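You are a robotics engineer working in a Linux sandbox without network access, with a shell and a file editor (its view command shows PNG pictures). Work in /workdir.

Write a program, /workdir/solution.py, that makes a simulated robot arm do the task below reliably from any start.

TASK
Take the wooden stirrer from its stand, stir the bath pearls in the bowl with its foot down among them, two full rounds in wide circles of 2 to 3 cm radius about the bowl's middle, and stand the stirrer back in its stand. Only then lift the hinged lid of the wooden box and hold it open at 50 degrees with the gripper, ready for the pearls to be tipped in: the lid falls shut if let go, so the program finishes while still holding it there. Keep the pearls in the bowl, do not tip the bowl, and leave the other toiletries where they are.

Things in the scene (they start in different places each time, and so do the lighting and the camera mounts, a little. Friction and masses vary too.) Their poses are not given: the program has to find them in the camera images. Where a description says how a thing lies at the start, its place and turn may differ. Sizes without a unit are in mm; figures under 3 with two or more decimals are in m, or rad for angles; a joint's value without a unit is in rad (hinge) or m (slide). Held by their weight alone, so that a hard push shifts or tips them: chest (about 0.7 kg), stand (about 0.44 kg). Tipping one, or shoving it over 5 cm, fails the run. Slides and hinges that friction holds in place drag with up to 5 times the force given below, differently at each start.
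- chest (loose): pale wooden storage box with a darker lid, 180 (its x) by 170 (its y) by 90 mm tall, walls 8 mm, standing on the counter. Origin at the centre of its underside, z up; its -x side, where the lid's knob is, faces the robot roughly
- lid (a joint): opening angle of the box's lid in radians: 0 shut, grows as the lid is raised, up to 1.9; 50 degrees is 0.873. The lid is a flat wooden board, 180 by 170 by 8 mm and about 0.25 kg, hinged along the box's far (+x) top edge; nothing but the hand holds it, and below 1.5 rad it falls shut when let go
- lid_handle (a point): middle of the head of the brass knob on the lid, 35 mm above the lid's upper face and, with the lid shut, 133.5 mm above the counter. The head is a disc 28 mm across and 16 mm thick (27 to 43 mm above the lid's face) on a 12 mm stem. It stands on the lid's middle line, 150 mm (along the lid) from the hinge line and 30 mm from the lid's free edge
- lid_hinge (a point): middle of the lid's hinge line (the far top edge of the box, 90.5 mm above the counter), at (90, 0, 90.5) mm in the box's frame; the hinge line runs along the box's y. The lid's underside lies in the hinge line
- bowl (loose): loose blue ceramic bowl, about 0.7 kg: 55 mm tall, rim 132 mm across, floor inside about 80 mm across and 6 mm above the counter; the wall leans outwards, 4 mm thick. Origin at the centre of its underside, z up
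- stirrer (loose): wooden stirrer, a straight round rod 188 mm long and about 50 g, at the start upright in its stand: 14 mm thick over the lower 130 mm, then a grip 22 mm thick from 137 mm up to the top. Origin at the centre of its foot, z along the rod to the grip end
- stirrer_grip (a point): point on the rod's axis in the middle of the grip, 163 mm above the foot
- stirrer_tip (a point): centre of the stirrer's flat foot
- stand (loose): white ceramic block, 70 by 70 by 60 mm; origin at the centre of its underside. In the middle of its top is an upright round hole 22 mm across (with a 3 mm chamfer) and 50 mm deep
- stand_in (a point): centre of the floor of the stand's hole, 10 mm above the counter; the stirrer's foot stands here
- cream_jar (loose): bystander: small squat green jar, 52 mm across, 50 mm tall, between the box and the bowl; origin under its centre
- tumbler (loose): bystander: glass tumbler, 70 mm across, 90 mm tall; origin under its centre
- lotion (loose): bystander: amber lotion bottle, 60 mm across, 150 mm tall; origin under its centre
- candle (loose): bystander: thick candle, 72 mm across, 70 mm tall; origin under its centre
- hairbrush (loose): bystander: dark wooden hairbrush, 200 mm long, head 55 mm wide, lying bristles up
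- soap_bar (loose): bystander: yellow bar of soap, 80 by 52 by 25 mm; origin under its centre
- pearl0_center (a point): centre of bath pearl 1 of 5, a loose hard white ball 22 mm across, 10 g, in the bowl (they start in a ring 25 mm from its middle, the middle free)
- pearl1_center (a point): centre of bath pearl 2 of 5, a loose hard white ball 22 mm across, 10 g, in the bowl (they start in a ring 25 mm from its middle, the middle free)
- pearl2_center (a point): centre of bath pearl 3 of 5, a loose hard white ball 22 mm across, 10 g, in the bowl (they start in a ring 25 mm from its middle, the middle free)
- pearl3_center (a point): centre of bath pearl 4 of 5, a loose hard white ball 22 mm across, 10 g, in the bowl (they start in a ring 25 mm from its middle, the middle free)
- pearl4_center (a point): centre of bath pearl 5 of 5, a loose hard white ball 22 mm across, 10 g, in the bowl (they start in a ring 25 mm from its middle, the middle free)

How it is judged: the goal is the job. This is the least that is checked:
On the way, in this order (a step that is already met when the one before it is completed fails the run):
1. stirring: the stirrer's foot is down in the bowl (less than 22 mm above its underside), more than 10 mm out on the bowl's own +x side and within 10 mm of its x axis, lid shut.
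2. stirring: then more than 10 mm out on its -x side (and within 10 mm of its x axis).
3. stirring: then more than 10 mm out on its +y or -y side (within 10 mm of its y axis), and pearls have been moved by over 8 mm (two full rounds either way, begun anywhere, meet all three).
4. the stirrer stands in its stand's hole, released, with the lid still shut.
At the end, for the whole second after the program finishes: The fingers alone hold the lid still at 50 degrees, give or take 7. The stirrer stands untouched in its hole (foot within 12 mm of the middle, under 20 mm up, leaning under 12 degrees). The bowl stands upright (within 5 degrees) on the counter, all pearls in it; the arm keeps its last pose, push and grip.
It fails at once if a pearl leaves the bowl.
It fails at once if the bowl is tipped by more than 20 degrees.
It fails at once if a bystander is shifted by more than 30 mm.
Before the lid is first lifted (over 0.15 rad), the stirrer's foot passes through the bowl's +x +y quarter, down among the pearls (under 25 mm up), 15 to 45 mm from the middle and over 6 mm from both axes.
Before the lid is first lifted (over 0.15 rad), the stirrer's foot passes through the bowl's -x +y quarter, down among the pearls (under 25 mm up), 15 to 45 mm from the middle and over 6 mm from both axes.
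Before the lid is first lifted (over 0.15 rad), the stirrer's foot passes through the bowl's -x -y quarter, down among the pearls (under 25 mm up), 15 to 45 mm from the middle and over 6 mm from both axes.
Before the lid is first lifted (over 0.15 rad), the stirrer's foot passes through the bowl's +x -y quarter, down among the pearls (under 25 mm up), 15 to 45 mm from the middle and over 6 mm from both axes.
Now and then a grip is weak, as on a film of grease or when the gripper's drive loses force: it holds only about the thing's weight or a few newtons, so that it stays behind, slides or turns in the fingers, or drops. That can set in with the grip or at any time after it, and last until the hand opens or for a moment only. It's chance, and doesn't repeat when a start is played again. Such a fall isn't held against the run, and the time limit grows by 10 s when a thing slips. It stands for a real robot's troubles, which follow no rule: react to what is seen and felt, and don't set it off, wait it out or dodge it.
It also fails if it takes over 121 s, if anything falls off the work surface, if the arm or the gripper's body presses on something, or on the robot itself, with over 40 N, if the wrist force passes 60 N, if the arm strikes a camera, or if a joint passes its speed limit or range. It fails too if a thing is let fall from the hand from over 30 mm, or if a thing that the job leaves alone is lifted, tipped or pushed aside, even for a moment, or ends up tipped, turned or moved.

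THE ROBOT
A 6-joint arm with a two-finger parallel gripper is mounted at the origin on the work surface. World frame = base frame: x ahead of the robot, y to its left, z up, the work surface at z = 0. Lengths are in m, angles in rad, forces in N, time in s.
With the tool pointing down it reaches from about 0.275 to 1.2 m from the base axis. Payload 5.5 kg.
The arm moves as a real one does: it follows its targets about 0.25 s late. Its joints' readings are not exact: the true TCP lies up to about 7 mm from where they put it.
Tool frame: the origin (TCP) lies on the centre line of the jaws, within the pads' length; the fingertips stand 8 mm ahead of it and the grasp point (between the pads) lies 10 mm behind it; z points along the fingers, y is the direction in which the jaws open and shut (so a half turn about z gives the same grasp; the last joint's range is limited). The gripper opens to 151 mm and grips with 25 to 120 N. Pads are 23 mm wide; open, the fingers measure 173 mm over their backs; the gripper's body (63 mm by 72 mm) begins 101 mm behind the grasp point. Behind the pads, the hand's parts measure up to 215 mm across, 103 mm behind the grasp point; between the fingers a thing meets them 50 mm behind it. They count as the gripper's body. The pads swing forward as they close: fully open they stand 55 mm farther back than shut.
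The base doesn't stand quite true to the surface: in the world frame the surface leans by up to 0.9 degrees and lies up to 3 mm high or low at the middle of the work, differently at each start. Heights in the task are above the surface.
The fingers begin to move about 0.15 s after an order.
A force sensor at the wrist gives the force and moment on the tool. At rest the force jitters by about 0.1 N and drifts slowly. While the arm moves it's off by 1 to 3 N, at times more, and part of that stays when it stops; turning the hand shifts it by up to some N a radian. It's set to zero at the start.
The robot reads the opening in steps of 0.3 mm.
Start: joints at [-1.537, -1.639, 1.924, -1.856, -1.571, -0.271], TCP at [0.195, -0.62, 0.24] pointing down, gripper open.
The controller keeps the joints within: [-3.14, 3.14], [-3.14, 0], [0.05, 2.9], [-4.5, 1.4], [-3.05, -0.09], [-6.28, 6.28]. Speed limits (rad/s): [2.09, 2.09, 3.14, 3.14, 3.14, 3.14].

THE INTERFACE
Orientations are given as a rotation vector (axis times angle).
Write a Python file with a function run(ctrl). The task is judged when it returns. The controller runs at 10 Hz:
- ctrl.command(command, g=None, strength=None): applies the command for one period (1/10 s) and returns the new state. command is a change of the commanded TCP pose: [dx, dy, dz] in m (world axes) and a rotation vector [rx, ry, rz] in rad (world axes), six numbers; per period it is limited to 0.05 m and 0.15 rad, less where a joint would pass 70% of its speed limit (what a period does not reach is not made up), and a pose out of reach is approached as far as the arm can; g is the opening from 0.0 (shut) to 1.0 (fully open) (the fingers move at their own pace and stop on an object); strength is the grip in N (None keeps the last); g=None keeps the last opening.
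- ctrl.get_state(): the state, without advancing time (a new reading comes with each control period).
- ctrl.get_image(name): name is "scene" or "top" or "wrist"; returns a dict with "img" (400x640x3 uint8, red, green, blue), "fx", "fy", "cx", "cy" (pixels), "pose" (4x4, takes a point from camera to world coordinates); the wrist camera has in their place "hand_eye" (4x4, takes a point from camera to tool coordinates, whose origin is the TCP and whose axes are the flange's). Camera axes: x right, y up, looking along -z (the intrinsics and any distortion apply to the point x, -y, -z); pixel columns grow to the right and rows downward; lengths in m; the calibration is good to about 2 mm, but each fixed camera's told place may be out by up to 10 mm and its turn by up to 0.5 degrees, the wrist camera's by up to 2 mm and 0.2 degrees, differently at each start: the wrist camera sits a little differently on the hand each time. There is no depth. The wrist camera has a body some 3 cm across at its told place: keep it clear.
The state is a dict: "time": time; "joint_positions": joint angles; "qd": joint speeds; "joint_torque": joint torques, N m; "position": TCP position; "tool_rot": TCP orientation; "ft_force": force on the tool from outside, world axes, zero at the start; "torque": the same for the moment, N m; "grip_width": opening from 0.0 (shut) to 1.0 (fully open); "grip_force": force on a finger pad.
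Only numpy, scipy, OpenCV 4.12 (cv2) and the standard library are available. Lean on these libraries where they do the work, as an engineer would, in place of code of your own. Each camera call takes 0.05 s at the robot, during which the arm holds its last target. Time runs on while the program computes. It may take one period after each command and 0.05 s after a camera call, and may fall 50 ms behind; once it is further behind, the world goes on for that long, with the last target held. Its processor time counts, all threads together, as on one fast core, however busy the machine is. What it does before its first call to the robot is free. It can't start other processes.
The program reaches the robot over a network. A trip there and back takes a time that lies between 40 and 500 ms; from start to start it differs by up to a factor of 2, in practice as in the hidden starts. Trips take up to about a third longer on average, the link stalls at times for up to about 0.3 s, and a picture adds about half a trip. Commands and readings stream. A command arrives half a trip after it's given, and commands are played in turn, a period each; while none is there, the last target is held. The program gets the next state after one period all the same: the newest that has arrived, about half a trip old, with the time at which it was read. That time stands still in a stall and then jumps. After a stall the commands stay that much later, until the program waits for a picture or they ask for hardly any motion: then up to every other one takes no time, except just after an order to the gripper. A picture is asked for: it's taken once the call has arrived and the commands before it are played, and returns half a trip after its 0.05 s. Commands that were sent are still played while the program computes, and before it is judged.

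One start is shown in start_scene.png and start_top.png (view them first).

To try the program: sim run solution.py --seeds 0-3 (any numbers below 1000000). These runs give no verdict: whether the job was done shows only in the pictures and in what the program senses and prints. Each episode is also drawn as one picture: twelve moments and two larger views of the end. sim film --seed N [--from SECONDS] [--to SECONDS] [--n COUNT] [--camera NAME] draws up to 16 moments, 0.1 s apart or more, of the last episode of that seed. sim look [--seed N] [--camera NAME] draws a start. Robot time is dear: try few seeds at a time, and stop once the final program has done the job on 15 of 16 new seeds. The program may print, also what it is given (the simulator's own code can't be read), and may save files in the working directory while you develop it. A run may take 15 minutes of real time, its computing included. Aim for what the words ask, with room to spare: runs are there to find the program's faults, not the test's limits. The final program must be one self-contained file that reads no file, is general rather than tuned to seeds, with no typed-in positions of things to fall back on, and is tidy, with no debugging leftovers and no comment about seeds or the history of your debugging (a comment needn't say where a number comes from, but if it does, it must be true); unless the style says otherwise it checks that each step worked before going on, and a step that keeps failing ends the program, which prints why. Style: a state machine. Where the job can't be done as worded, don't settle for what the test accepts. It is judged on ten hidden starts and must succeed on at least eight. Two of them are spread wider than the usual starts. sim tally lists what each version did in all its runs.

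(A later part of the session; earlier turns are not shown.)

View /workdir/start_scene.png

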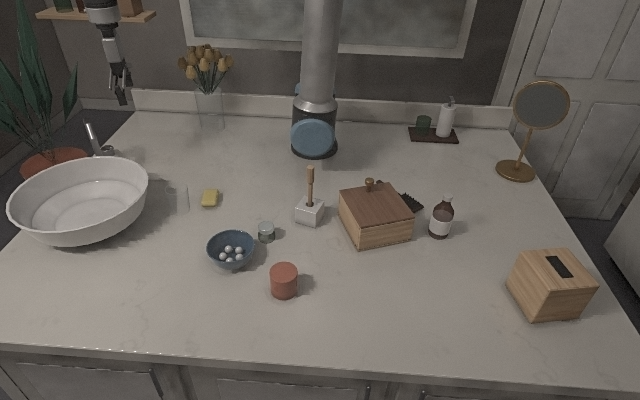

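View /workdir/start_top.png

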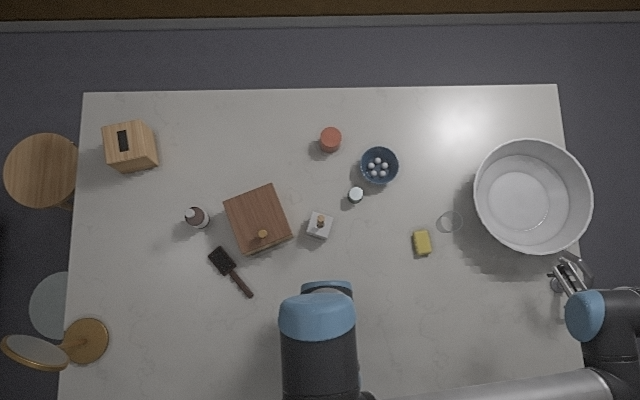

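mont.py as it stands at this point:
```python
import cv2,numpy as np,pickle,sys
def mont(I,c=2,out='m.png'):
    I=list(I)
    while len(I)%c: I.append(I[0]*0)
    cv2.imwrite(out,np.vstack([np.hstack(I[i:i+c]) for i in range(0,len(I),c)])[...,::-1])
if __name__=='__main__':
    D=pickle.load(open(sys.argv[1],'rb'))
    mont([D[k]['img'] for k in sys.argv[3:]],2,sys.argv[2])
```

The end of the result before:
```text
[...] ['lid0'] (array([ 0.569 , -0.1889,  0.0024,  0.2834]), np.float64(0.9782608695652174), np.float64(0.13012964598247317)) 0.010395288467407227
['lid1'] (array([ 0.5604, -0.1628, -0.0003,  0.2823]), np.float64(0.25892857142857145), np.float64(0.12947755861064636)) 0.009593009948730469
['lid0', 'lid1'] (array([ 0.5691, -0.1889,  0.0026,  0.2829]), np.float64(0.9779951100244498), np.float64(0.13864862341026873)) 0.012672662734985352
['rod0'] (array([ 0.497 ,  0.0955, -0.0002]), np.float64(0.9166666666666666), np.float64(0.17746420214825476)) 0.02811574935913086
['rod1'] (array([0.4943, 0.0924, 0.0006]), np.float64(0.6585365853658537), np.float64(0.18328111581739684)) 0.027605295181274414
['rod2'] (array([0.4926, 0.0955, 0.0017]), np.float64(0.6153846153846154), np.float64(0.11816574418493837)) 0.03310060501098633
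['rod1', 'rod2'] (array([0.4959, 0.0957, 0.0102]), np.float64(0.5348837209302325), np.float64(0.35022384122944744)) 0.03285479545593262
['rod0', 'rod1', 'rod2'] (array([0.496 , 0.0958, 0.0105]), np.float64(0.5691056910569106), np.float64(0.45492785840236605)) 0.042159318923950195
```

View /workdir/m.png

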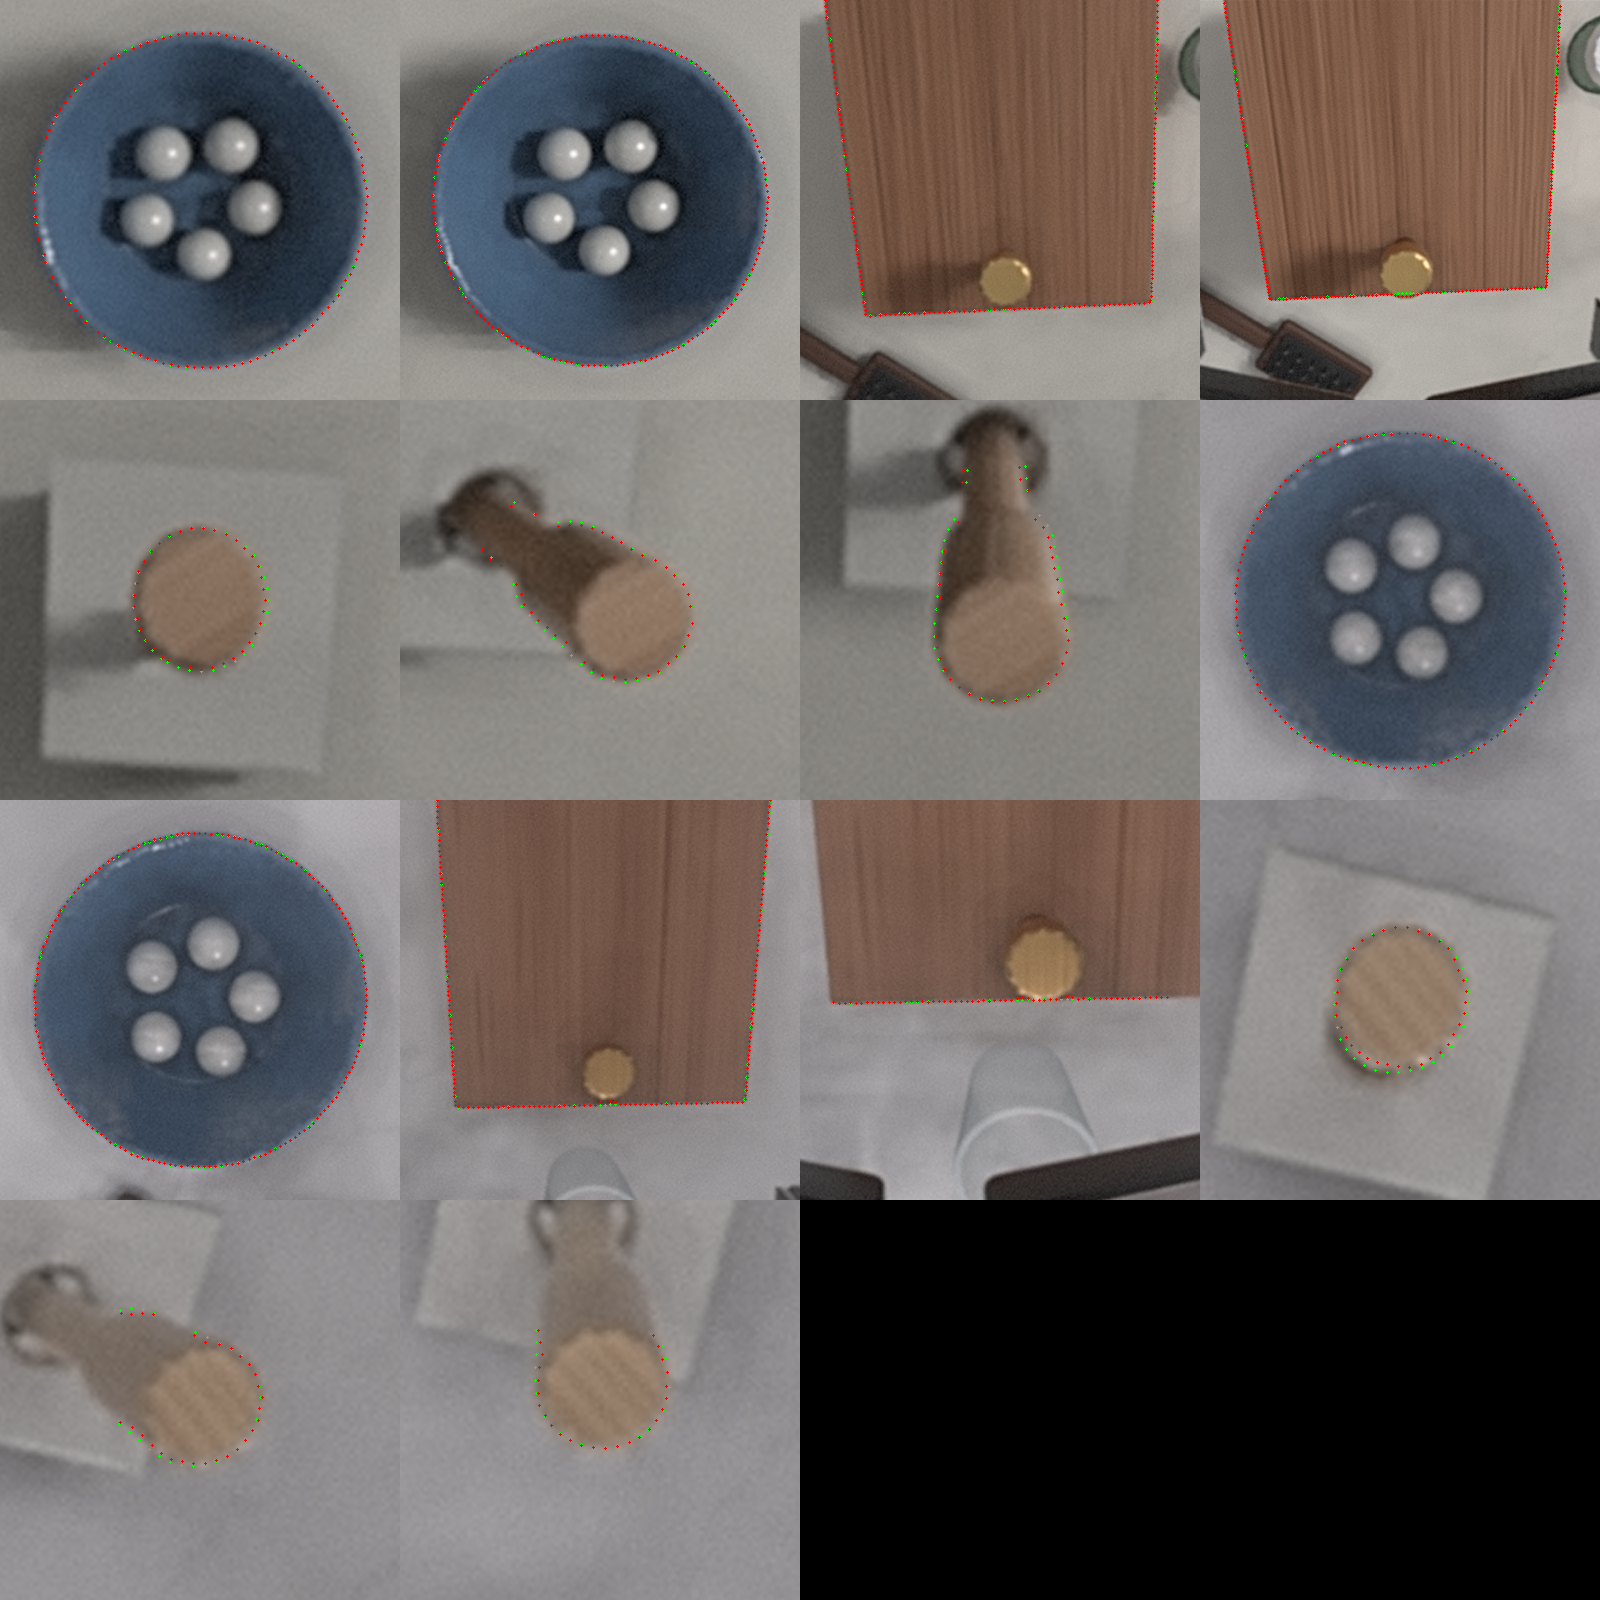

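```bash
cd /workdir; cat > probe_body.py <<'E'
import pickle,os,time
np.set_printoptions(precision=4,suppress=True)
def run(ctrl):
    a=Arm(ctrl); D={}
    try: go(a,D)
    finally:
        D['log']=a.log; c=D['c']
        pickle.dump(D,open(f'/workdir/data/b{int(abs(c["rod"][0]*1e3))}_{int(abs(c["bowl"][1]*1e3))}.pkl','wb'))
def go(a,D):
    D['top']=a.look('top'); D['scene']=a.look('scene')
    c=coarse(View0(D['top']),View0(D['scene'])); print(c); D['c']=c
    def snap(n,sc=False):
        a.wait(0.5); D[n]=a.look(); s=a.state; print(n,s['time'],s['ft_force'],round(s['grip_width']*151,1),s['grip_force'])
        if sc: D[n+'_s']=a.look('scene')
        return View(D[n],toolT(s))
    def v(n,p,yaw=0):
        a.move(np.array(p),pointing_down(yaw)); return snap(n)
    a.move(a.p+[0,0,0.06])
    b=fit([v('bowl0',[*(c['bowl']+[-0.02,0]),0.25])],bowl_shape,[*c['bowl'],0],[.05,.05,.02],-1,(24,10,4,3)); print(b); bowl=b[0]
    v1=v('rod1',[*(c['rod']+[-0.02,0.08]),0.25])
    r=fit([v1],lambda x:rod_parts(x,UP),[*c['rod'],0.01],[.05,.05,.01],1,(30,20,10,4,3),visible=lambda v,P,px:P[:,2]>0.07)
    v2=v('rod2',[*r[0][:2],0.225])
    r=fit([v1,v2],lambda x:rod_parts(x,UP),r[0],[.05,.05,.01],1,(10,4,3),visible=lambda v,P,px:P[:,2]>0.07); print(r); rod=r[0]
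    a.wait(0.8,g=0.35); a.move(rod+0.15*UP,speed=0.1); snap('pre')
    a.wait(1.2,g=0,strength=40); snap('grip',1)
    a.move(rod+0.175*UP,speed=0.1); snap('lift',1)
    a.move(rod+0.25*UP,speed=0.1); snap('up',1)
    a.move(bowl+0.26*UP,speed=0.15); snap('over',1)
    a.move(bowl+0.17*UP,speed=0.1); snap('in')
    f0=a.state['ft_force'].copy()
    for i in range(70):
        a.step(a.p-0.0004*UP)
        if a.state['ft_force'][2]-f0[2]>2.5: break
    z=a.state['position'][2]; print('touch',z-0.156-bowl[2],a.p[2]-z)
    cen=np.r_[bowl[:2],z+0.006]; a.move(cen); snap('in2',1)
    N=45
    for i in range(1,int(N*3)+1):
        rr=0.025*min(1,i/15,(3*N-i)/15); t=2*np.pi*i/N
        a.step(cen+rr*np.array([np.cos(t),np.sin(t),0]))
        if i%30==0: D[f'stir{i}']=a.look()
    snap('stirred',1)
    a.move(bowl+0.26*UP,speed=0.1);a.move(rod+0.25*UP,speed=0.15); a.move(rod+0.21*UP,speed=0.1); snap('above',1)
    a.move(rod+0.151*UP,speed=0.04); snap('seated')
    a.wait(1.0,g=0.35); a.move(rod+0.24*UP,speed=0.1); snap('released',1)
    u=np.array([np.cos(c['yaw']),np.sin(c['yaw'])])
    a.step(g=1.0)
    l=fit([v('lid0',[*(c['lid']-0.025*u),0.27],c['yaw'])],chest_shape,[*c['lid'],0,c['yaw']],[.05,.05,.02,.2],1,(30,20,12,4,3)); print(l); x=l[0]
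    Rb=rot(UP,x[3]); knob=x[:3]+Rb@[-0.06,0,0.1335]; hinge=x[:3]+Rb@[0.09,0,0.0905]
    a.step(g=0.4); a.move(np.r_[knob[:2],0.25],pointing_down(x[3])); a.move(knob-0.009*UP,speed=0.1); snap('kpre')
    a.wait(1.2,g=0,strength=40); snap('kgrip')
    p0,R0=a.p,a.R
    for k in range(1,61):
        Q=rot(Rb[:,1],0.873*(1-np.cos(np.pi*k/60))/2); a.step(hinge+Q@(p0-hinge),Q@R0)
        if k%5==0: print(k,Rb.T@a.state['ft_force'],Rb.T@a.state['torque'],a.state['grip_width']*151)
    snap('open',1)
E
(sed 's/View/View0/' base.py; cat vis.py probe_body.py) > probe.py; sim run probe.py --seeds 2-3
```

```text
seed 2: ran (76.15 s, 0.12 s of it while the program computed)
  peaks (forces smoothed over 0.04 s; joint_speed as a share of its limit): {'wrist_N': 14.92, 'joint_speed': 0.28}
  printed:
    {'bowl': array([ 0.676, -0.188]), 'lid': array([0.508, 0.188]), 'yaw': np.float64(-0.17453292519943295), 'rod': array([0.504, 0.004]), 'scores': (np.float32(0.9066752), np.float32(0.7493567), np.float32(1.721552))}
    bowl0 5.25 [ 0.1817 -0.082  -0.0013] 150.9 0.0
    (array([ 0.6669, -0.196 , -0.0003]), np.float64(1.0), np.float64(0.1373564855540928))
    rod1 7.775 [-0.0707  0.0204 -0.3021] 150.9 0.0
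    rod2 9.4083 [-0.1514 -0.0299  0.003 ] 150.9 0.0
    (array([0.4896, 0.    , 0.0071]), np.float64(0.875), np.float64(0.5166862718402543))
    pre 12.0833 [ 0.4189 -0.1806  0.3162] 52.8 0.0
    grip 14.2583 [0.0122 0.2957 4.1282] 20.1 39.43083897776546
    lift 16.2417 [-0.0548  0.1728 -0.3371] 20.1 39.59702795781283
    up 18.6167 [-0.2684  0.2212 -0.4693] 20.1 39.6007469993782
    over 22.05 [ 0.2309 -0.5195 -0.469 ] 20.1 39.604585002761894
    in 24.6417 [ 0.2401 -0.3163 -0.142 ] 20.1 39.60163209203358
    touch -0.0029812878164825495 -0.00221871218351799
    in2 31.0 [-0.0216 -0.0882 -0.5282] 20.1 39.59941339003535
    stirred 47.8333 [ 0.0519 -0.3862 -0.4593] 20.1 39.899222588048815
    above 53.375 [-0.1344  0.0642 -0.5945] 20.1 39.89590890883278
    seated 56.5 [-0.0383  0.06   -0.5086] 20.1 39.897518350487076
    released 59.6333 [ 0.0282 -0.0697 -0.0303] 52.8 0.0
    lid0 62.1583 [ 0.2374 -0.0445 -0.0495] 150.9 0.0
    (array([ 0.5001,  0.1838,  0.0031, -0.187 ]), np.float64(1.0), np.float64(0.13838532467033668))
    kpre 65.2667 [ 0.0654 -0.0109  0.0155] 60.3 0.0
    kgrip 67.425 [-0.8172  0.2099  5.0445] 25.4 39.81375573668629
    5 [0.6274 0.6321 2.2423] [ 0.2062 -0.2038 -0.0082] 25.422672413793105
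    10 [ 0.547  -0.2997 -2.7375] [ 0.0493 -0.2221  0.0113] 25.422672413793105
    15 [-0.5364 -0.1396 -1.5535] [-0.0512  0.0649  0.0066] 25.422672413793105
    20 [-1.5498  1.0925 -2.3437] [-0.0381 -0.1598  0.0022] 25.422672413793105
    25 [-1.7546 -0.801  -2.2237] [-0.059  -0.4948  0.0096] 25.422672413793105
    30 [-1.1463 -0.4055 -1.3417] [-0.0351 -0.8381  0.0109] 25.422672413793105
    35 [-1.4495 -0.4446 -0.9159] [-0.0363 -1.2006  0.0325] 25.422672413793105
    40 [-2.0147 -0.2276 -1.132 ] [-0.0232 -1.5042  0.0164] 25.422672413793105
    45 [-1.7022  0.6091 -0.417 ] [ 0.0058 -1.68    0.0055] 25.422672413793105
    50 [-1.2993  0.4066  1.4774] [-0.0027 -1.7535  0.0202] 25.422672413793105
    55 [-1.9032 -0.7214  1.1252] [ 0.0036 -1.667   0.0158] 25.422672413793105
    60 [-1.6764  0.1225  2.3129] [ 0.0081 -1.5391  0.0254] 25.422672413793105
    open 74.35 [-1.8141  0.3177  2.1108] 25.4 40.37125422502868
seed 3: ran (80.71 s, 0.19 s of it while the program computed)
  peaks (forces smoothed over 0.04 s; joint_speed as a share of its limit): {'wrist_N': 20.24, 'joint_speed': 0.4}
  printed:
    {'bowl': array([0.572, 0.2  ]), 'lid': array([ 0.568, -0.228]), 'yaw': np.float64(0.08726646259971647), 'rod': array([ 0.44 , -0.012]), 'scores': (np.float32(0.9028123), np.float32(0.77296144), np.float32(1.7006252))}
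    bowl0 6.4917 [-0.0875 -0.0342 -0.1774] 150.9 0.0
    (array([0.572 , 0.2074, 0.0003]), np.float64(1.0), np.float64(0.1280526620140864))
    rod1 8.625 [-0.0817 -0.0959 -0.8007] 150.9 0.0
    rod2 10.325 [-0.4154 -0.1388 -0.4158] 150.9 0.0
    (array([ 0.4414, -0.0095,  0.0065]), np.float64(0.7682926829268293), np.float64(0.47863298196967236))
    pre 13.1667 [-0.4992 -0.1014 -0.4868] 52.8 0.0
    grip 15.45 [-0.4764  0.0128 -0.1632] 21.2 9.064006037078798
    lift 17.5333 [-0.0143  0.0921 -0.8677] 21.2 8.980467366054654
    up 20.0583 [-0.0456  0.2153 -0.7621] 21.2 8.981304138433188
    over 23.5333 [ 0.1109 -0.1476 -1.0921] 21.2 9.03478218941018
    in 26.2083 [ 0.0489 -0.0256 -0.8891] 21.2 9.036614117212594
    touch -0.009720261418926585 -0.002679738581074148
    in2 34.25 [-0.0505  0.106  -1.2634] 20.1 39.63570095760588
    stirred 51.2583 [-0.0099 -0.2376 -0.7802] 20.1 39.792340111707745
    above 56.9167 [ 0.1195 -0.2173 -0.6725] 20.1 39.78462582019347
    seated 60.1417 [-0.1877 -0.0183 -0.2919] 20.1 39.78397200470681
    released 63.3917 [-0.4328  0.0252 -0.0914] 52.8 0.0
    lid0 66.325 [-0.3024  0.1119 -0.4184] 150.9 0.0
    (array([ 0.5717, -0.2294, -0.0005,  0.0469]), np.float64(0.9957081545064378), np.float64(0.17056853542603886))
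    kpre 69.5417 [ 0.0633 -0.3466 -0.3689] 60.3 0.0
    kgrip 71.7417 [-1.1618  0.5611  5.3042] 25.4 39.81476524262689
    5 [-1.1033  0.6333  5.1069] [0.491  0.3879 0.0542] 25.422672413793105
    10 [-0.1576 -0.3908 -1.8967] [-0.071  -0.1614  0.0192] 25.422672413793105
    15 [-1.111  -0.2068 -2.0136] [0.0643 0.2675 0.0184] 25.422672413793105
    20 [-1.2768  0.5095 -1.6796] [0.1527 0.0114 0.0076] 25.422672413793105
    25 [-1.3501  0.4858 -2.2434] [ 0.1638 -0.2993 -0.0055] 25.422672413793105
    30 [-1.1615  0.0865 -1.756 ] [ 0.1459 -0.6383 -0.0257] 25.422672413793105
    35 [-1.9919  0.1264 -1.2544] [ 0.1422 -0.995  -0.0284] 25.422672413793105
    40 [-1.9952  0.3447 -1.1846] [ 0.117  -1.2894 -0.0357] 25.422672413793105
    45 [-0.628  -0.1705 -0.1344] [ 0.0995 -1.4839 -0.0417] 25.422672413793105
    50 [-1.6649  0.5621  1.0392] [ 0.0898 -1.5419 -0.0415] 25.422672413793105
    55 [-2.1095 -0.261   1.1117] [ 0.0917 -1.4176 -0.0394] 25.422672413793105
    60 [-2.5759 -0.2137  2.0847] [ 0.0784 -1.1984 -0.0414] 25.422672413793105
    open 78.75 [-2.398  -0.603   2.2527] 25.4 40.36031668481883
seed 2 drawn, picture: /workdir/pics/film_5_2.png
seed 3 drawn, picture: /workdir/pics/film_5_3.png
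2 run
```

```bash
cd /workdir; ls data; cat > m3.py <<'E'
import cv2,numpy as np,pickle,sys
from mont import mont
I=[]
for f in sys.argv[1].split(','):
    D=pickle.load(open(f,'rb'))
    for k in sys.argv[2:]:
        im=cv2.resize(D[k]['img'][100:300,245:395],None,fx=2,fy=2,interpolation=cv2.INTER_CUBIC); cv2.putText(im,k,(3,15),0,0.6,(255,255,0)); I.append(im)
mont(I,5)
E
python3 m3.py $(ls data/b*|tr '\n' ','|sed 's/,$//') pre grip lift up over in2 stir60 above seated released; python3 mont.py data/b44*.pkl m2.png grip_s in2_s lid0 kgrip open open_s
python3 -c "
import pickle,glob,numpy as np
np.set_printoptions(precision=2,suppress=True,linewidth=150)
for f in glob.glob('data/b*'):
  D=pickle.load(open(f,'rb'));print(f)
  for p,R,s in D['log']:
    t=s['time']
    if D['pre']['state']['time']<t<D['grip']['state']['time'] or D['in2']['state']['time']-3<t<D['in2']['state']['time']+6: print('%.2f'%t,round(p[2]*1e3,1),round(s['position'][2]*1e3,1),s['ft_force'],s['torque'],round(s['grip_width']*151,1),round(s['grip_force'],1))
" | head -150
```

View /workdir/m.png

View /workdir/m2.png

```text
a444_191.pkl
a488_172.pkl
b440_200.pkl
b504_187.pkl
data/b504_187.pkl
12.22 157.1 157.1 [ 0.5  -0.27  0.13] [ 0.02 -0.01  0.01] 52.8 0.0
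12.30 157.1 157.1 [ 0.4  -0.12  0.27] [ 0.01 -0.02  0.01] 52.8 0.0
12.43 157.1 157.1 [ 0.49 -0.05  0.14] [ 0.02 -0.01  0.01] 52.8 0.0
12.50 157.1 157.1 [ 0.43 -0.32  0.15] [ 0.02 -0.02  0.01] 52.8 0.0
12.62 157.1 157.1 [ 0.46 -0.21  0.15] [ 0.01 -0.03  0.01] 41.1 0.0
12.72 157.1 157.1 [ 0.42 -0.17  0.21] [ 0.01 -0.02  0.  ] 26.5 0.0
12.82 157.1 157.4 [-0.09  0.45  4.17] [0.27 0.1  0.01] 20.1 39.4
12.93 157.1 157.4 [-0.05  0.36  4.17] [0.27 0.08 0.  ] 20.1 39.4
13.01 157.1 157.4 [0.02 0.4  4.03] [0.28 0.09 0.01] 20.1 39.4
13.12 157.1 157.4 [0.   0.46 4.13] [0.26 0.07 0.  ] 20.1 39.4
13.22 157.1 157.4 [-0.06  0.35  4.12] [0.27 0.09 0.02] 20.1 39.4
13.31 157.1 157.4 [-0.07  0.3   4.03] [0.27 0.08 0.01] 20.1 39.4
13.43 157.1 157.4 [-0.05  0.29  4.12] [0.27 0.08 0.  ] 20.1 39.4
13.53 157.1 157.4 [-0.    0.29  4.14] [0.28 0.08 0.01] 20.1 39.4
13.62 157.1 157.4 [-0.04  0.33  4.14] [0.27 0.07 0.01] 20.1 39.4
13.71 157.1 157.4 [-0.14  0.36  4.22] [0.27 0.08 0.02] 20.1 39.4
13.79 157.1 157.4 [-0.06  0.16  4.03] [0.27 0.09 0.01] 20.1 39.4
28.04 156.1 158.3 [ 0.07 -0.42 -0.41] [ 0.01 -0.02  0.  ] 20.1 39.6
28.12 155.7 157.9 [-0.01 -0.12 -0.38] [ 0.01 -0.02  0.01] 20.1 39.6
28.24 155.3 157.5 [ 0.2  -0.09 -0.21] [ 0.01 -0.02 -0.  ] 20.1 39.6
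28.33 154.9 157.1 [-0.04 -0.27 -0.24] [ 0.01 -0.02 -0.  ] 20.1 39.6
28.43 154.5 156.7 [ 0.28 -0.16 -0.17] [ 0.02 -0.01  0.  ] 20.1 39.6
28.52 154.1 156.3 [ 0.29 -0.19 -0.33] [ 0.01 -0.02 -0.  ] 20.1 39.6
28.63 153.7 155.9 [ 0.5  -0.18 -0.39] [ 0.01 -0.02 -0.  ] 20.1 39.6
28.72 153.3 155.6 [ 0.77 -0.53 -0.33] [ 0.01 -0.01  0.01] 20.1 39.6
28.82 152.9 155.1 [ 0.49 -0.35 -0.12] [ 0.01 -0.02  0.  ] 20.1 39.6
28.93 152.5 154.7 [ 0.33 -0.08 -0.32] [ 0.01 -0.01  0.  ] 20.1 39.6
29.02 152.1 154.4 [ 0.26 -0.13 -0.4 ] [ 0.01 -0.01  0.01] 20.1 39.6
29.13 151.7 153.9 [ 0.4  -0.34 -0.22] [ 0.   -0.02  0.01] 20.1 39.6
29.22 151.3 153.6 [ 0.32 -0.65 -0.06] [ 0.01 -0.02  0.01] 20.1 39.6
29.33 150.9 153.1 [ 0.15 -0.27 -0.28] [ 0.01 -0.01  0.  ] 20.1 39.6
29.43 150.5 152.7 [-0.05  0.03  2.53] [ 0.16  0.02 -0.  ] 20.1 39.9
29.52 151.7 152.7 [-0.39  0.33  5.57] [0.35 0.17 0.  ] 20.1 40.3
29.64 154.6 152.6 [-0.72  0.57  9.54] [0.57 0.33 0.  ] 20.1 40.8
29.73 157.5 152.5 [-1.12  1.17 12.59] [0.73 0.44 0.01] 20.1 41.2
29.83 158.7 152.4 [-1.38  1.17 15.33] [0.91 0.55 0.01] 20.1 41.6
29.93 158.7 152.5 [-1.49  0.71 12.09] [0.77 0.5  0.  ] 20.1 41.3
30.02 158.7 152.7 [-0.97 -0.23  2.66] [0.26 0.21 0.  ] 20.1 40.0
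30.14 158.7 154.2 [-0.35 -0.02 -0.28] [ 0.01 -0.01 -0.  ] 20.1 39.6
30.23 158.7 155.9 [-0.25  0.25 -0.3 ] [ 0.01 -0.02 -0.  ] 20.1 39.6
30.31 158.7 157.0 [ 0.03 -0.33 -0.45] [ 0.01 -0.02 -0.01] 20.1 39.6
31.49 158.7 158.7 [-0.19 -0.15 -0.56] [ 0.01 -0.02  0.  ] 20.1 39.6
31.57 158.7 158.7 [-0.12 -0.1  -0.52] [ 0.02 -0.02 -0.01] 20.1 39.6
31.70 158.7 158.7 [-0.17 -0.09 -0.49] [ 0.01 -0.   -0.  ] 20.1 39.6
31.80 158.7 158.7 [-0.03 -0.4  -0.63] [ 0.   -0.01 -0.  ] 20.1 39.6
31.90 158.7 158.7 [-0.15  0.1  -0.63] [ 0.01 -0.02 -0.  ] 20.1 39.6
32.00 158.7 158.7 [-0.42 -0.03 -0.83] [ 0.01 -0.01 -0.  ] 20.1 39.6
32.10 158.7 158.7 [-0.46 -0.24 -0.92] [ 0.01 -0.01 -0.  ] 20.1 39.6
32.20 158.7 158.7 [-0.27  0.23 -0.86] [-0.   -0.03 -0.01] 20.1 39.6
32.30 158.7 158.7 [ 0.23  0.23 -0.55] [ 0.01 -0.03  0.  ] 20.1 39.6
32.37 158.7 158.7 [ 0.41  0.07 -0.41] [ 0.   -0.03  0.  ] 20.1 39.6
32.48 158.7 158.7 [-0.46 -0.27 -0.39] [ 0.01 -0.04 -0.01] 20.1 39.6
32.59 158.7 158.7 [-0.52 -0.67 -0.4 ] [ 0.01 -0.04 -0.  ] 20.1 39.6
32.70 158.7 158.7 [-0.28 -0.21 -0.42] [ 0.01 -0.06 -0.01] 20.1 39.6
32.80 158.7 158.7 [ 0.16 -0.34 -0.47] [ 0.02 -0.04 -0.  ] 20.1 39.6
32.89 158.7 158.7 [-0.4   0.09 -0.87] [ 0.02 -0.03  0.  ] 20.1 39.6
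33.00 158.7 158.7 [ 0.21  0.   -0.37] [ 0.03 -0.04  0.  ] 20.1 39.6
33.08 158.7 158.7 [-0.07 -0.33 -0.44] [ 0.02 -0.03  0.  ] 20.1 39.6
33.20 158.7 158.8 [ 1.15 -1.48 -0.89] [-0.54 -0.52 -0.01] 20.1 39.7
33.30 158.7 158.9 [ 0.88 -0.83 -0.64] [-0.41 -0.43 -0.  ] 20.1 39.6
33.38 158.7 158.9 [ 0.57 -0.68 -0.46] [-0.45 -0.45 -0.01] 20.1 39.6
33.48 158.7 158.9 [ 1.   -0.81  0.07] [-0.51 -0.43 -0.01] 20.1 39.6
33.60 158.7 158.9 [ 0.36 -0.42 -0.02] [-0.35 -0.26 -0.  ] 20.1 39.6
33.70 158.7 158.8 [-0.65 -0.15 -0.47] [ 0.01 -0.01  0.  ] 20.1 39.6
33.79 158.7 158.7 [-0.49  0.2  -0.35] [ 0.02 -0.    0.01] 20.1 39.6
33.88 158.7 158.7 [-0.79 -0.19 -0.75] [ 0.01 -0.    0.  ] 20.1 39.7
34.00 158.7 158.7 [-0.21 -0.36 -0.58] [ 0.03 -0.    0.01] 20.1 39.7
34.10 158.7 158.7 [1.43 1.14 0.04] [ 0.19 -0.43  0.  ] 20.1 39.7
34.15 158.7 158.8 [1.06 0.67 0.31] [ 0.26 -0.63 -0.  ] 20.1 39.8
34.26 158.7 158.8 [ 2.36  0.38 -0.15] [ 0.3 -0.8 -0. ] 20.1 39.8
34.39 158.7 158.8 [ 0.63  0.96 -0.26] [ 0.33 -0.61  0.  ] 20.1 39.8
34.94 158.7 158.6 [-0.86  0.82 -0.28] [ 0.62  0.2  -0.  ] 20.1 39.8
35.04 158.7 158.6 [-0.76  0.93 -0.35] [0.62 0.21 0.  ] 20.1 39.8
35.16 158.7 158.6 [-0.95  0.94 -0.34] [ 0.65  0.24 -0.  ] 20.1 39.9
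35.23 158.7 158.6 [-0.56  1.19 -0.11] [0.71 0.29 0.01] 20.1 39.8
35.33 158.7 158.6 [-0.59  1.22 -0.22] [0.66 0.27 0.  ] 20.1 39.8
35.42 158.7 158.7 [-1.26  1.27 -0.26] [ 0.66  0.24 -0.  ] 20.1 39.8
35.56 158.7 158.6 [-1.13  1.28 -0.35] [ 0.67  0.22 -0.  ] 20.1 39.8
35.64 158.7 158.6 [-0.28  1.46 -0.13] [0.7  0.24 0.01] 20.1 39.8
35.74 158.7 158.6 [-0.09  1.44 -0.76] [0.7  0.18 0.  ] 20.1 39.9
35.82 158.7 158.6 [0.11 1.14 0.41] [ 0.7   0.16 -0.  ] 20.1 39.9
35.95 158.7 158.6 [-0.16  0.11 -1.07] [0.37 0.05 0.01] 20.1 39.8
36.05 158.7 158.7 [-0.7   0.12 -0.61] [ 0.03 -0.02 -0.  ] 20.1 39.8
36.16 158.7 158.7 [-1.55  0.65 -0.3 ] [-0.01  0.51 -0.  ] 20.1 39.8
36.26 158.7 158.6 [-2.24  0.22 -0.31] [ 0.02  0.82 -0.  ] 20.1 39.8
36.36 158.7 158.6 [-1.38 -0.18 -0.04] [ 0.01  0.54 -0.  ] 20.1 39.7
36.43 158.7 158.6 [-2.18 -0.58 -0.6 ] [ 0.06  0.78 -0.01] 20.1 39.8
36.56 158.7 158.6 [-1.56  0.44 -0.15] [0.08 0.65 0.  ] 20.1 39.7
36.62 158.7 158.6 [-1.63 -0.3  -0.31] [0.11 0.69 0.01] 20.1 39.8
36.76 158.7 158.6 [-1.37  0.33 -0.3 ] [0.14 0.58 0.01] 20.1 39.7
36.86 158.7 158.6 [-0.1   0.2  -0.66] [0.09 0.27 0.  ] 20.1 39.7
36.94 158.7 158.7 [-0.87 -1.82 -0.19] [-0.97  0.44  0.01] 20.1 39.8
data/b440_200.pkl
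13.28 156.5 156.5 [-0.64 -0.33 -0.53] [ 0.01 -0.01  0.  ] 52.8 0.0
13.38 156.5 156.5 [-0.37 -0.09 -0.42] [ 0.01 -0.01 -0.  ] 52.8 0.0
13.42 156.5 156.5 [-0.51 -0.12 -0.58] [ 0.01 -0.01  0.  ] 52.8 0.0
13.57 156.5 156.5 [-0.51 -0.03 -0.53] [ 0.01 -0.01 -0.01] 52.8 0.0
13.68 156.5 156.5 [-0.34 -0.11 -0.64] [ 0.01 -0.01  0.  ] 42.5 0.0
13.77 156.5 156.5 [-0.52 -0.16 -0.58] [ 0.02 -0.01 -0.01] 29.1 0.0
13.88 156.5 156.8 [-0.75  0.64  3.46] [0.41 0.19 0.01] 20.1 39.5
13.97 156.5 156.8 [-0.6   0.57  3.38] [0.41 0.17 0.  ] 20.1 39.5
14.07 156.5 156.7 [-0.48  0.37  2.22] [ 0.22 -0.01 -0.01] 20.1 39.8
14.18 156.5 156.5 [-0.31 -0.11 -0.15] [ 0.02 -0.01 -0.  ] 21.2 9.3
14.28 156.5 156.5 [-0.41  0.04 -0.18] [0.02 0.   0.  ] 21.2 9.1
14.38 156.5 156.5 [-0.45  0.1  -0.12] [ 0.02 -0.    0.01] 21.2 9.1
14.47 156.5 156.5 [-0.33 -0.1  -0.13] [ 0.03 -0.    0.  ] 21.2 9.1
14.57 156.5 156.5 [-0.37  0.07 -0.16] [ 0.02 -0.    0.  ] 21.2 9.1
14.66 156.5 156.5 [-0.43  0.02 -0.16] [ 0.01 -0.   -0.01] 21.2 9.1
14.78 156.5 156.5 [-0.34  0.02 -0.15] [ 0.02 -0.01 -0.01] 21.2 9.1
14.86 156.5 156.5 [-0.3  -0.12 -0.2 ] [ 0.01 -0.01 -0.01] 21.2 9.1
31.30 149.9 152.5 [ 0.06 -0.1   0.72] [ 0. -0.  0.] 21.2 9.1
31.45 149.5 151.9 [ 0.11 -0.24  0.63] [ 0.   -0.01  0.  ] 21.2 9.1
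31.52 149.1 151.6 [-0.01  0.39  0.45] [ 0.   -0.01 -0.01] 21.2 9.1
31.65 148.7 151.1 [-0.27 -0.12  0.84] [ 0.01 -0.   -0.01] 21.2 9.1
31.73 148.3 150.7 [-0.16 -0.41  0.63] [ 0.01 -0.01 -0.  ] 21.2 9.1
31.84 147.9 150.3 [-0.04 -0.25  0.46] [ 0.01 -0.   -0.  ] 21.2 9.1
31.94 147.5 149.9 [-0.01 -0.41  0.42] [ 0.01 -0.   -0.  ] 21.2 9.1
32.01 147.1 149.6 [-0.03 -0.01  0.46] [ 0.01 -0.02  0.01] 21.2 9.1
32.15 146.7 149.1 [-0.19 -0.09  0.55] [ 0.01 -0.01 -0.01] 21.2 9.1
32.24 146.3 148.7 [ 0.04 -0.2   0.3 ] [ 0.01 -0.01 -0.01] 21.2 9.1
32.31 145.9 148.4 [-0.15 -0.19  0.47] [ 0. -0.  0.] 21.2 9.1
32.42 145.5 148.0 [-0.32 -0.27  0.67] [ 0.01  0.   -0.  ] 21.2 9.1
32.54 145.1 147.5 [-0.55 -0.38  0.26] [ 0. -0. -0.] 21.2 9.1
32.64 144.7 147.1 [-0.21 -0.36  0.54] [ 0. -0.  0.] 21.2 9.0
32.72 144.3 146.8 [-0.36 -0.27  0.61] [ 0.01 -0.01 -0.  ] 21.2 9.0
32.83 143.9 146.6 [-0.68 -0.2   5.24] [-0.02  0.15 -0.01] 20.1 39.2
32.94 145.2 146.5 [-0.73 -0.68  9.59] [-0.05  0.32 -0.01] 20.1 39.6
33.02 148.3 146.4 [-1.15 -0.19 12.75] [-0.09  0.45 -0.  ] 20.1 40.0
33.14 151.3 146.3 [-1.6  -0.38 17.19] [-0.13  0.62 -0.  ] 20.1 40.6
33.24 152.6 146.3 [-1.6  -0.18 20.36] [-0.15  0.75 -0.  ] 20.1 41.0
33.33 152.6 146.3 [-1.5  -0.52 18.83] [-0.14  0.74 -0.  ] 20.1 41.0
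33.39 152.6 146.4 [-1.29 -0.43 13.57] [-0.09  0.61 -0.  ] 20.1 40.4
33.54 152.6 147.4 [-0.15 -0.48 -0.98] [ 0.02  0.01 -0.  ] 20.1 39.6
33.64 152.6 149.3 [-0.19  0.57 -1.02] [ 0.02 -0.01  0.  ] 20.1 39.6
33.72 152.6 150.5 [ 0.21  0.42 -1.03] [ 0.03 -0.01 -0.  ] 20.1 39.6
34.84 152.6 152.5 [ 0.06  0.05 -1.15] [ 0.03 -0.02 -0.01] 20.1 39.6
34.95 152.6 152.6 [ 0.04  0.27 -1.18] [ 0.02 -0.02  0.  ] 20.1 39.6
35.05 152.6 152.5 [-0.15  0.2  -1.18] [ 0.03 -0.02 -0.  ] 20.1 39.6
35.14 152.6 152.6 [-0.16 -0.   -1.04] [ 0.02  0.01 -0.  ] 20.1 39.6
35.23 152.6 152.6 [-0.12 -0.17 -1.24] [0.02 0.   0.  ] 20.1 39.6
35.34 152.6 152.6 [-0.06  0.04 -0.95] [ 0.01 -0.01 -0.  ] 20.1 39.6
35.39 152.6 152.5 [-0.21  0.09 -0.67] [ 0.01 -0.02 -0.  ] 20.1 39.6
35.54 152.6 152.6 [-0.48  0.13 -0.62] [ 0.01 -0.03 -0.  ] 20.1 39.6
35.64 152.6 152.6 [ 0.   -0.35 -0.84] [ 0.   -0.03  0.  ] 20.1 39.6
35.72 152.6 152.5 [ 0.43 -0.68 -0.43] [ 0.01 -0.04  0.  ] 20.1 39.6
35.83 152.6 152.5 [ 0.37 -0.26 -0.46] [ 0.01 -0.04 -0.01] 20.1 39.6
35.94 152.6 152.6 [-0.33  0.04 -0.2 ] [ 0.01 -0.03  0.  ] 20.1 39.6
36.02 152.6 152.6 [ 0.28  0.14 -1.01] [-0.02 -0.06 -0.01] 20.1 39.6
36.14 152.6 152.6 [ 0.06 -0.14 -0.88] [ 0.03 -0.04 -0.  ] 20.1 39.6
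```

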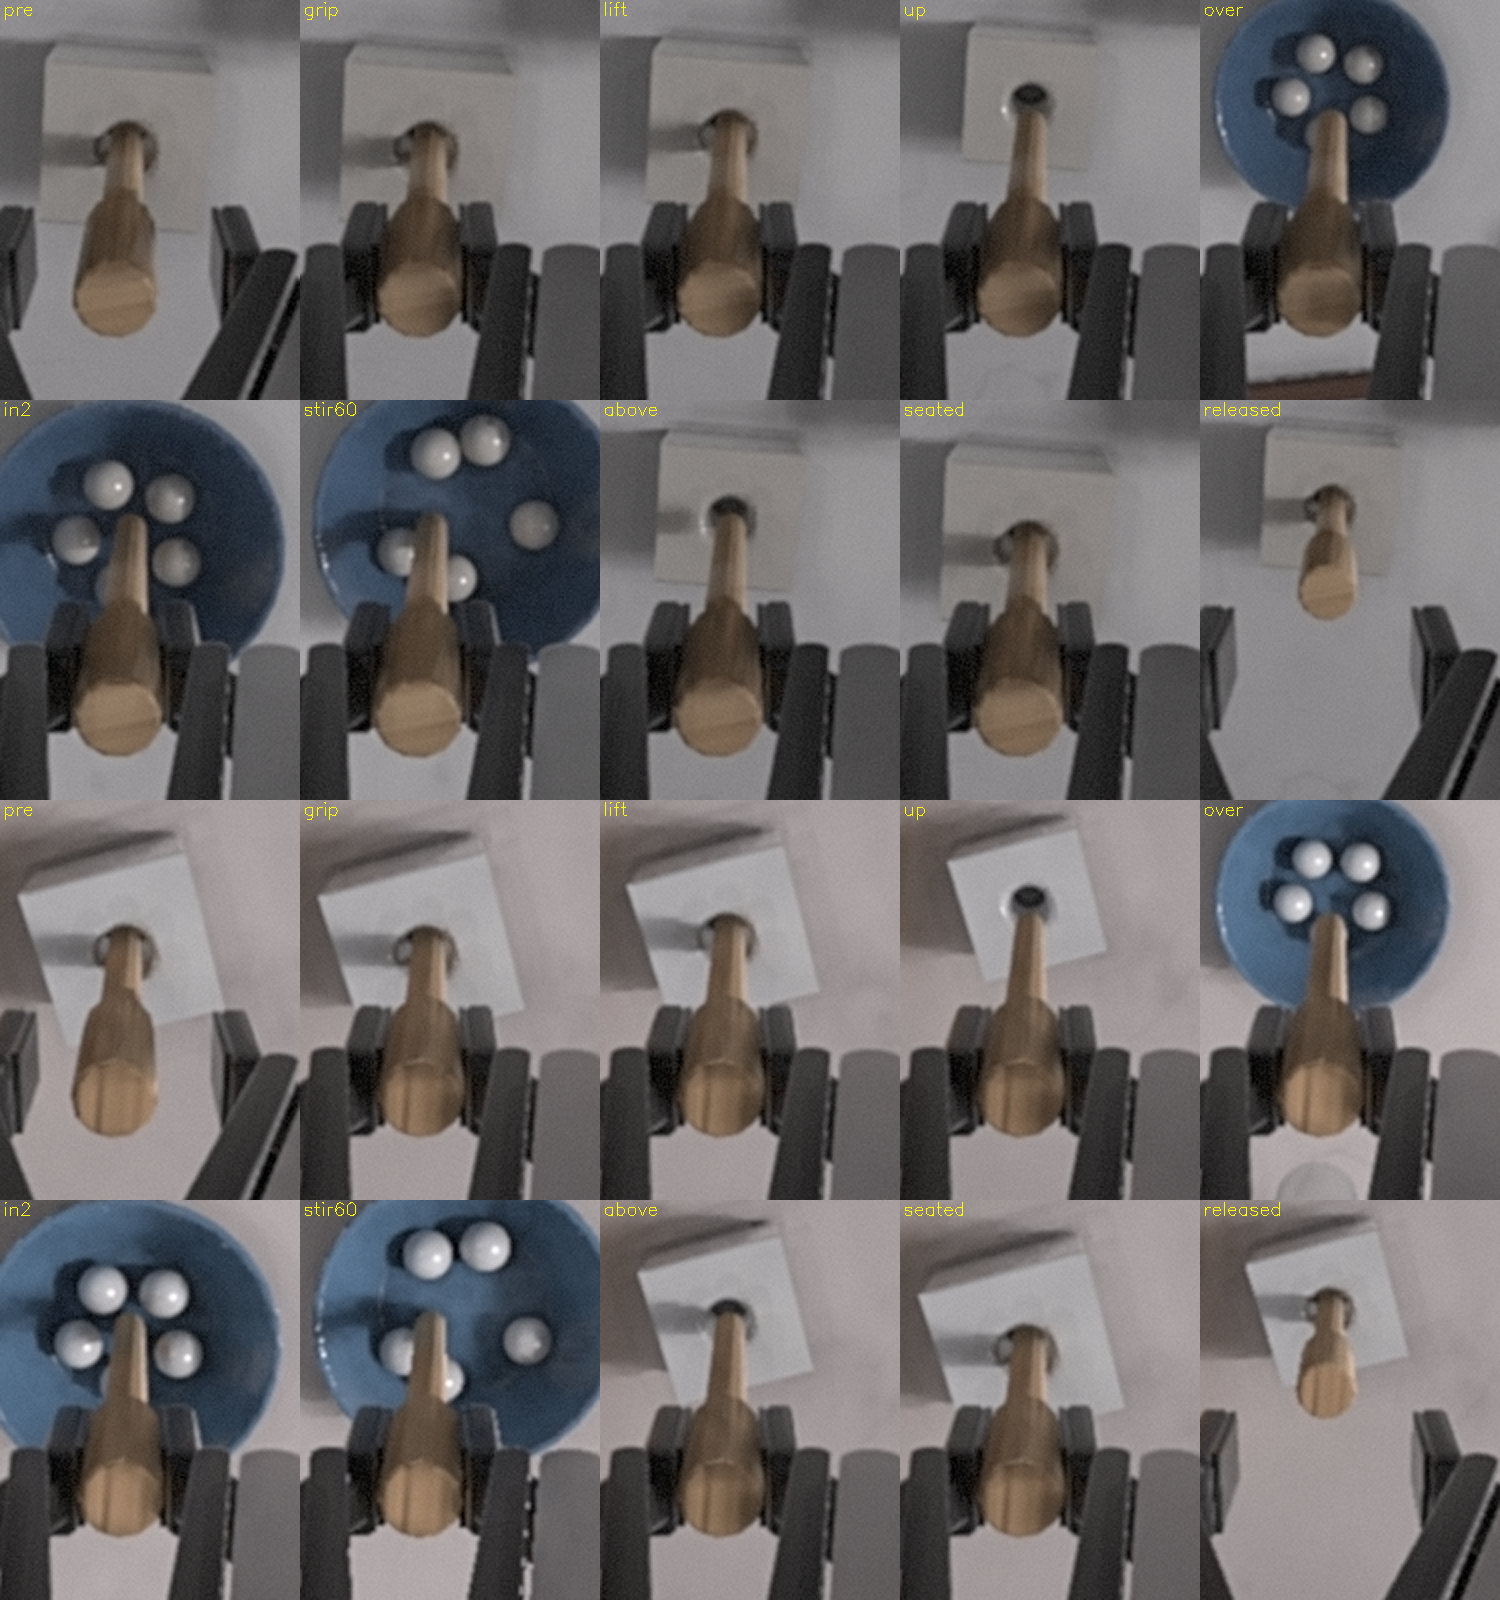

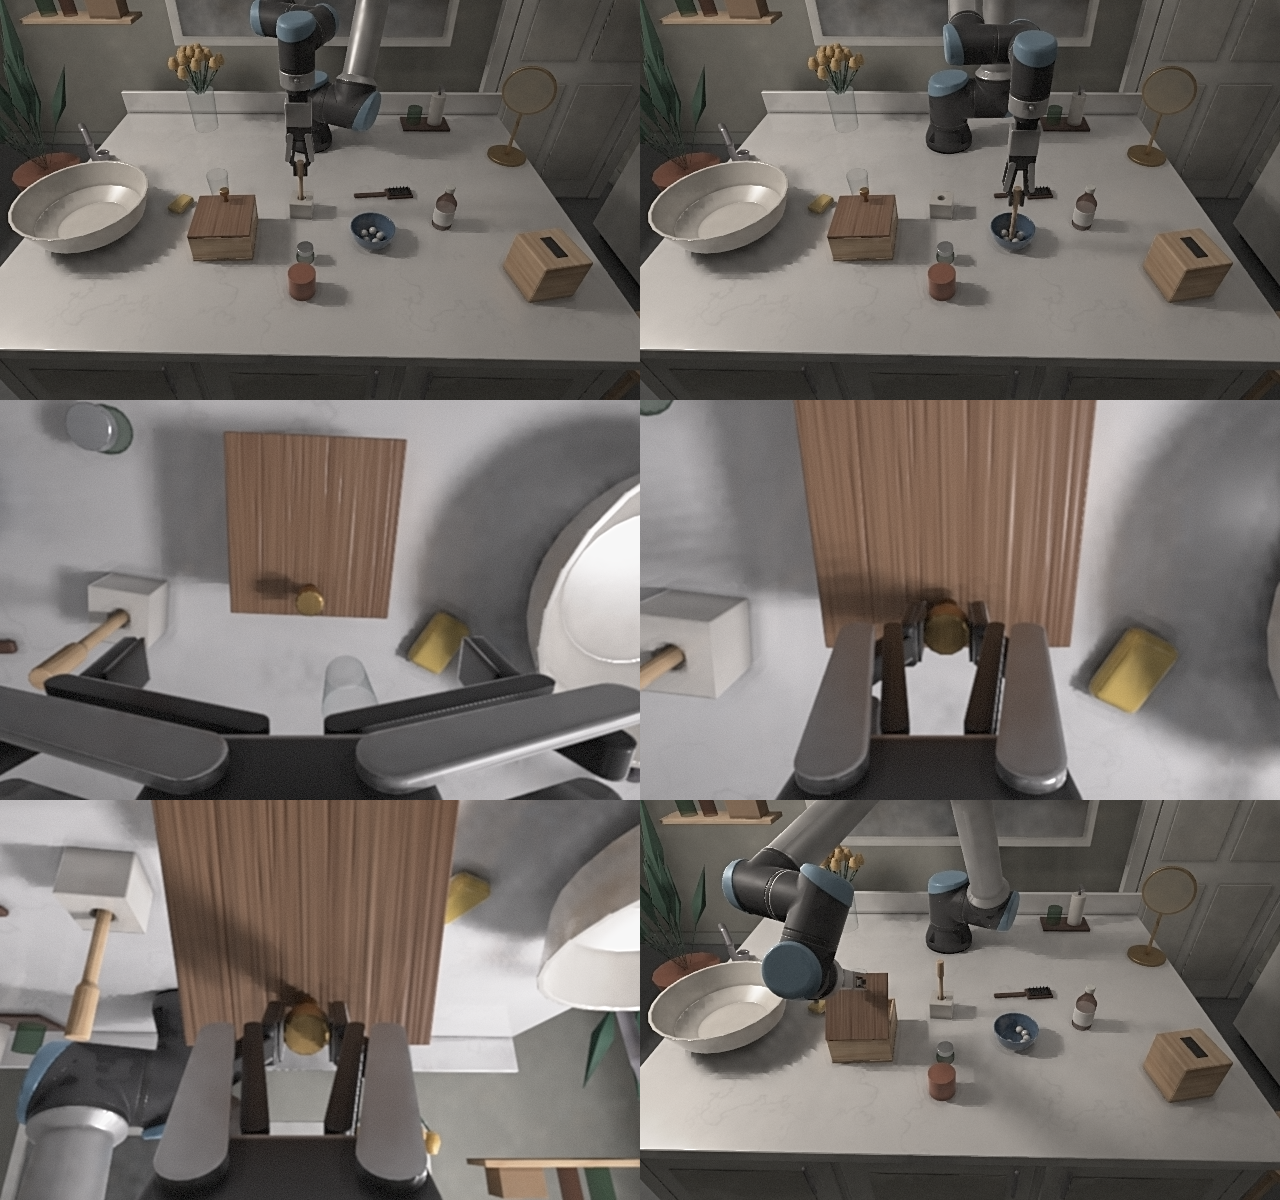

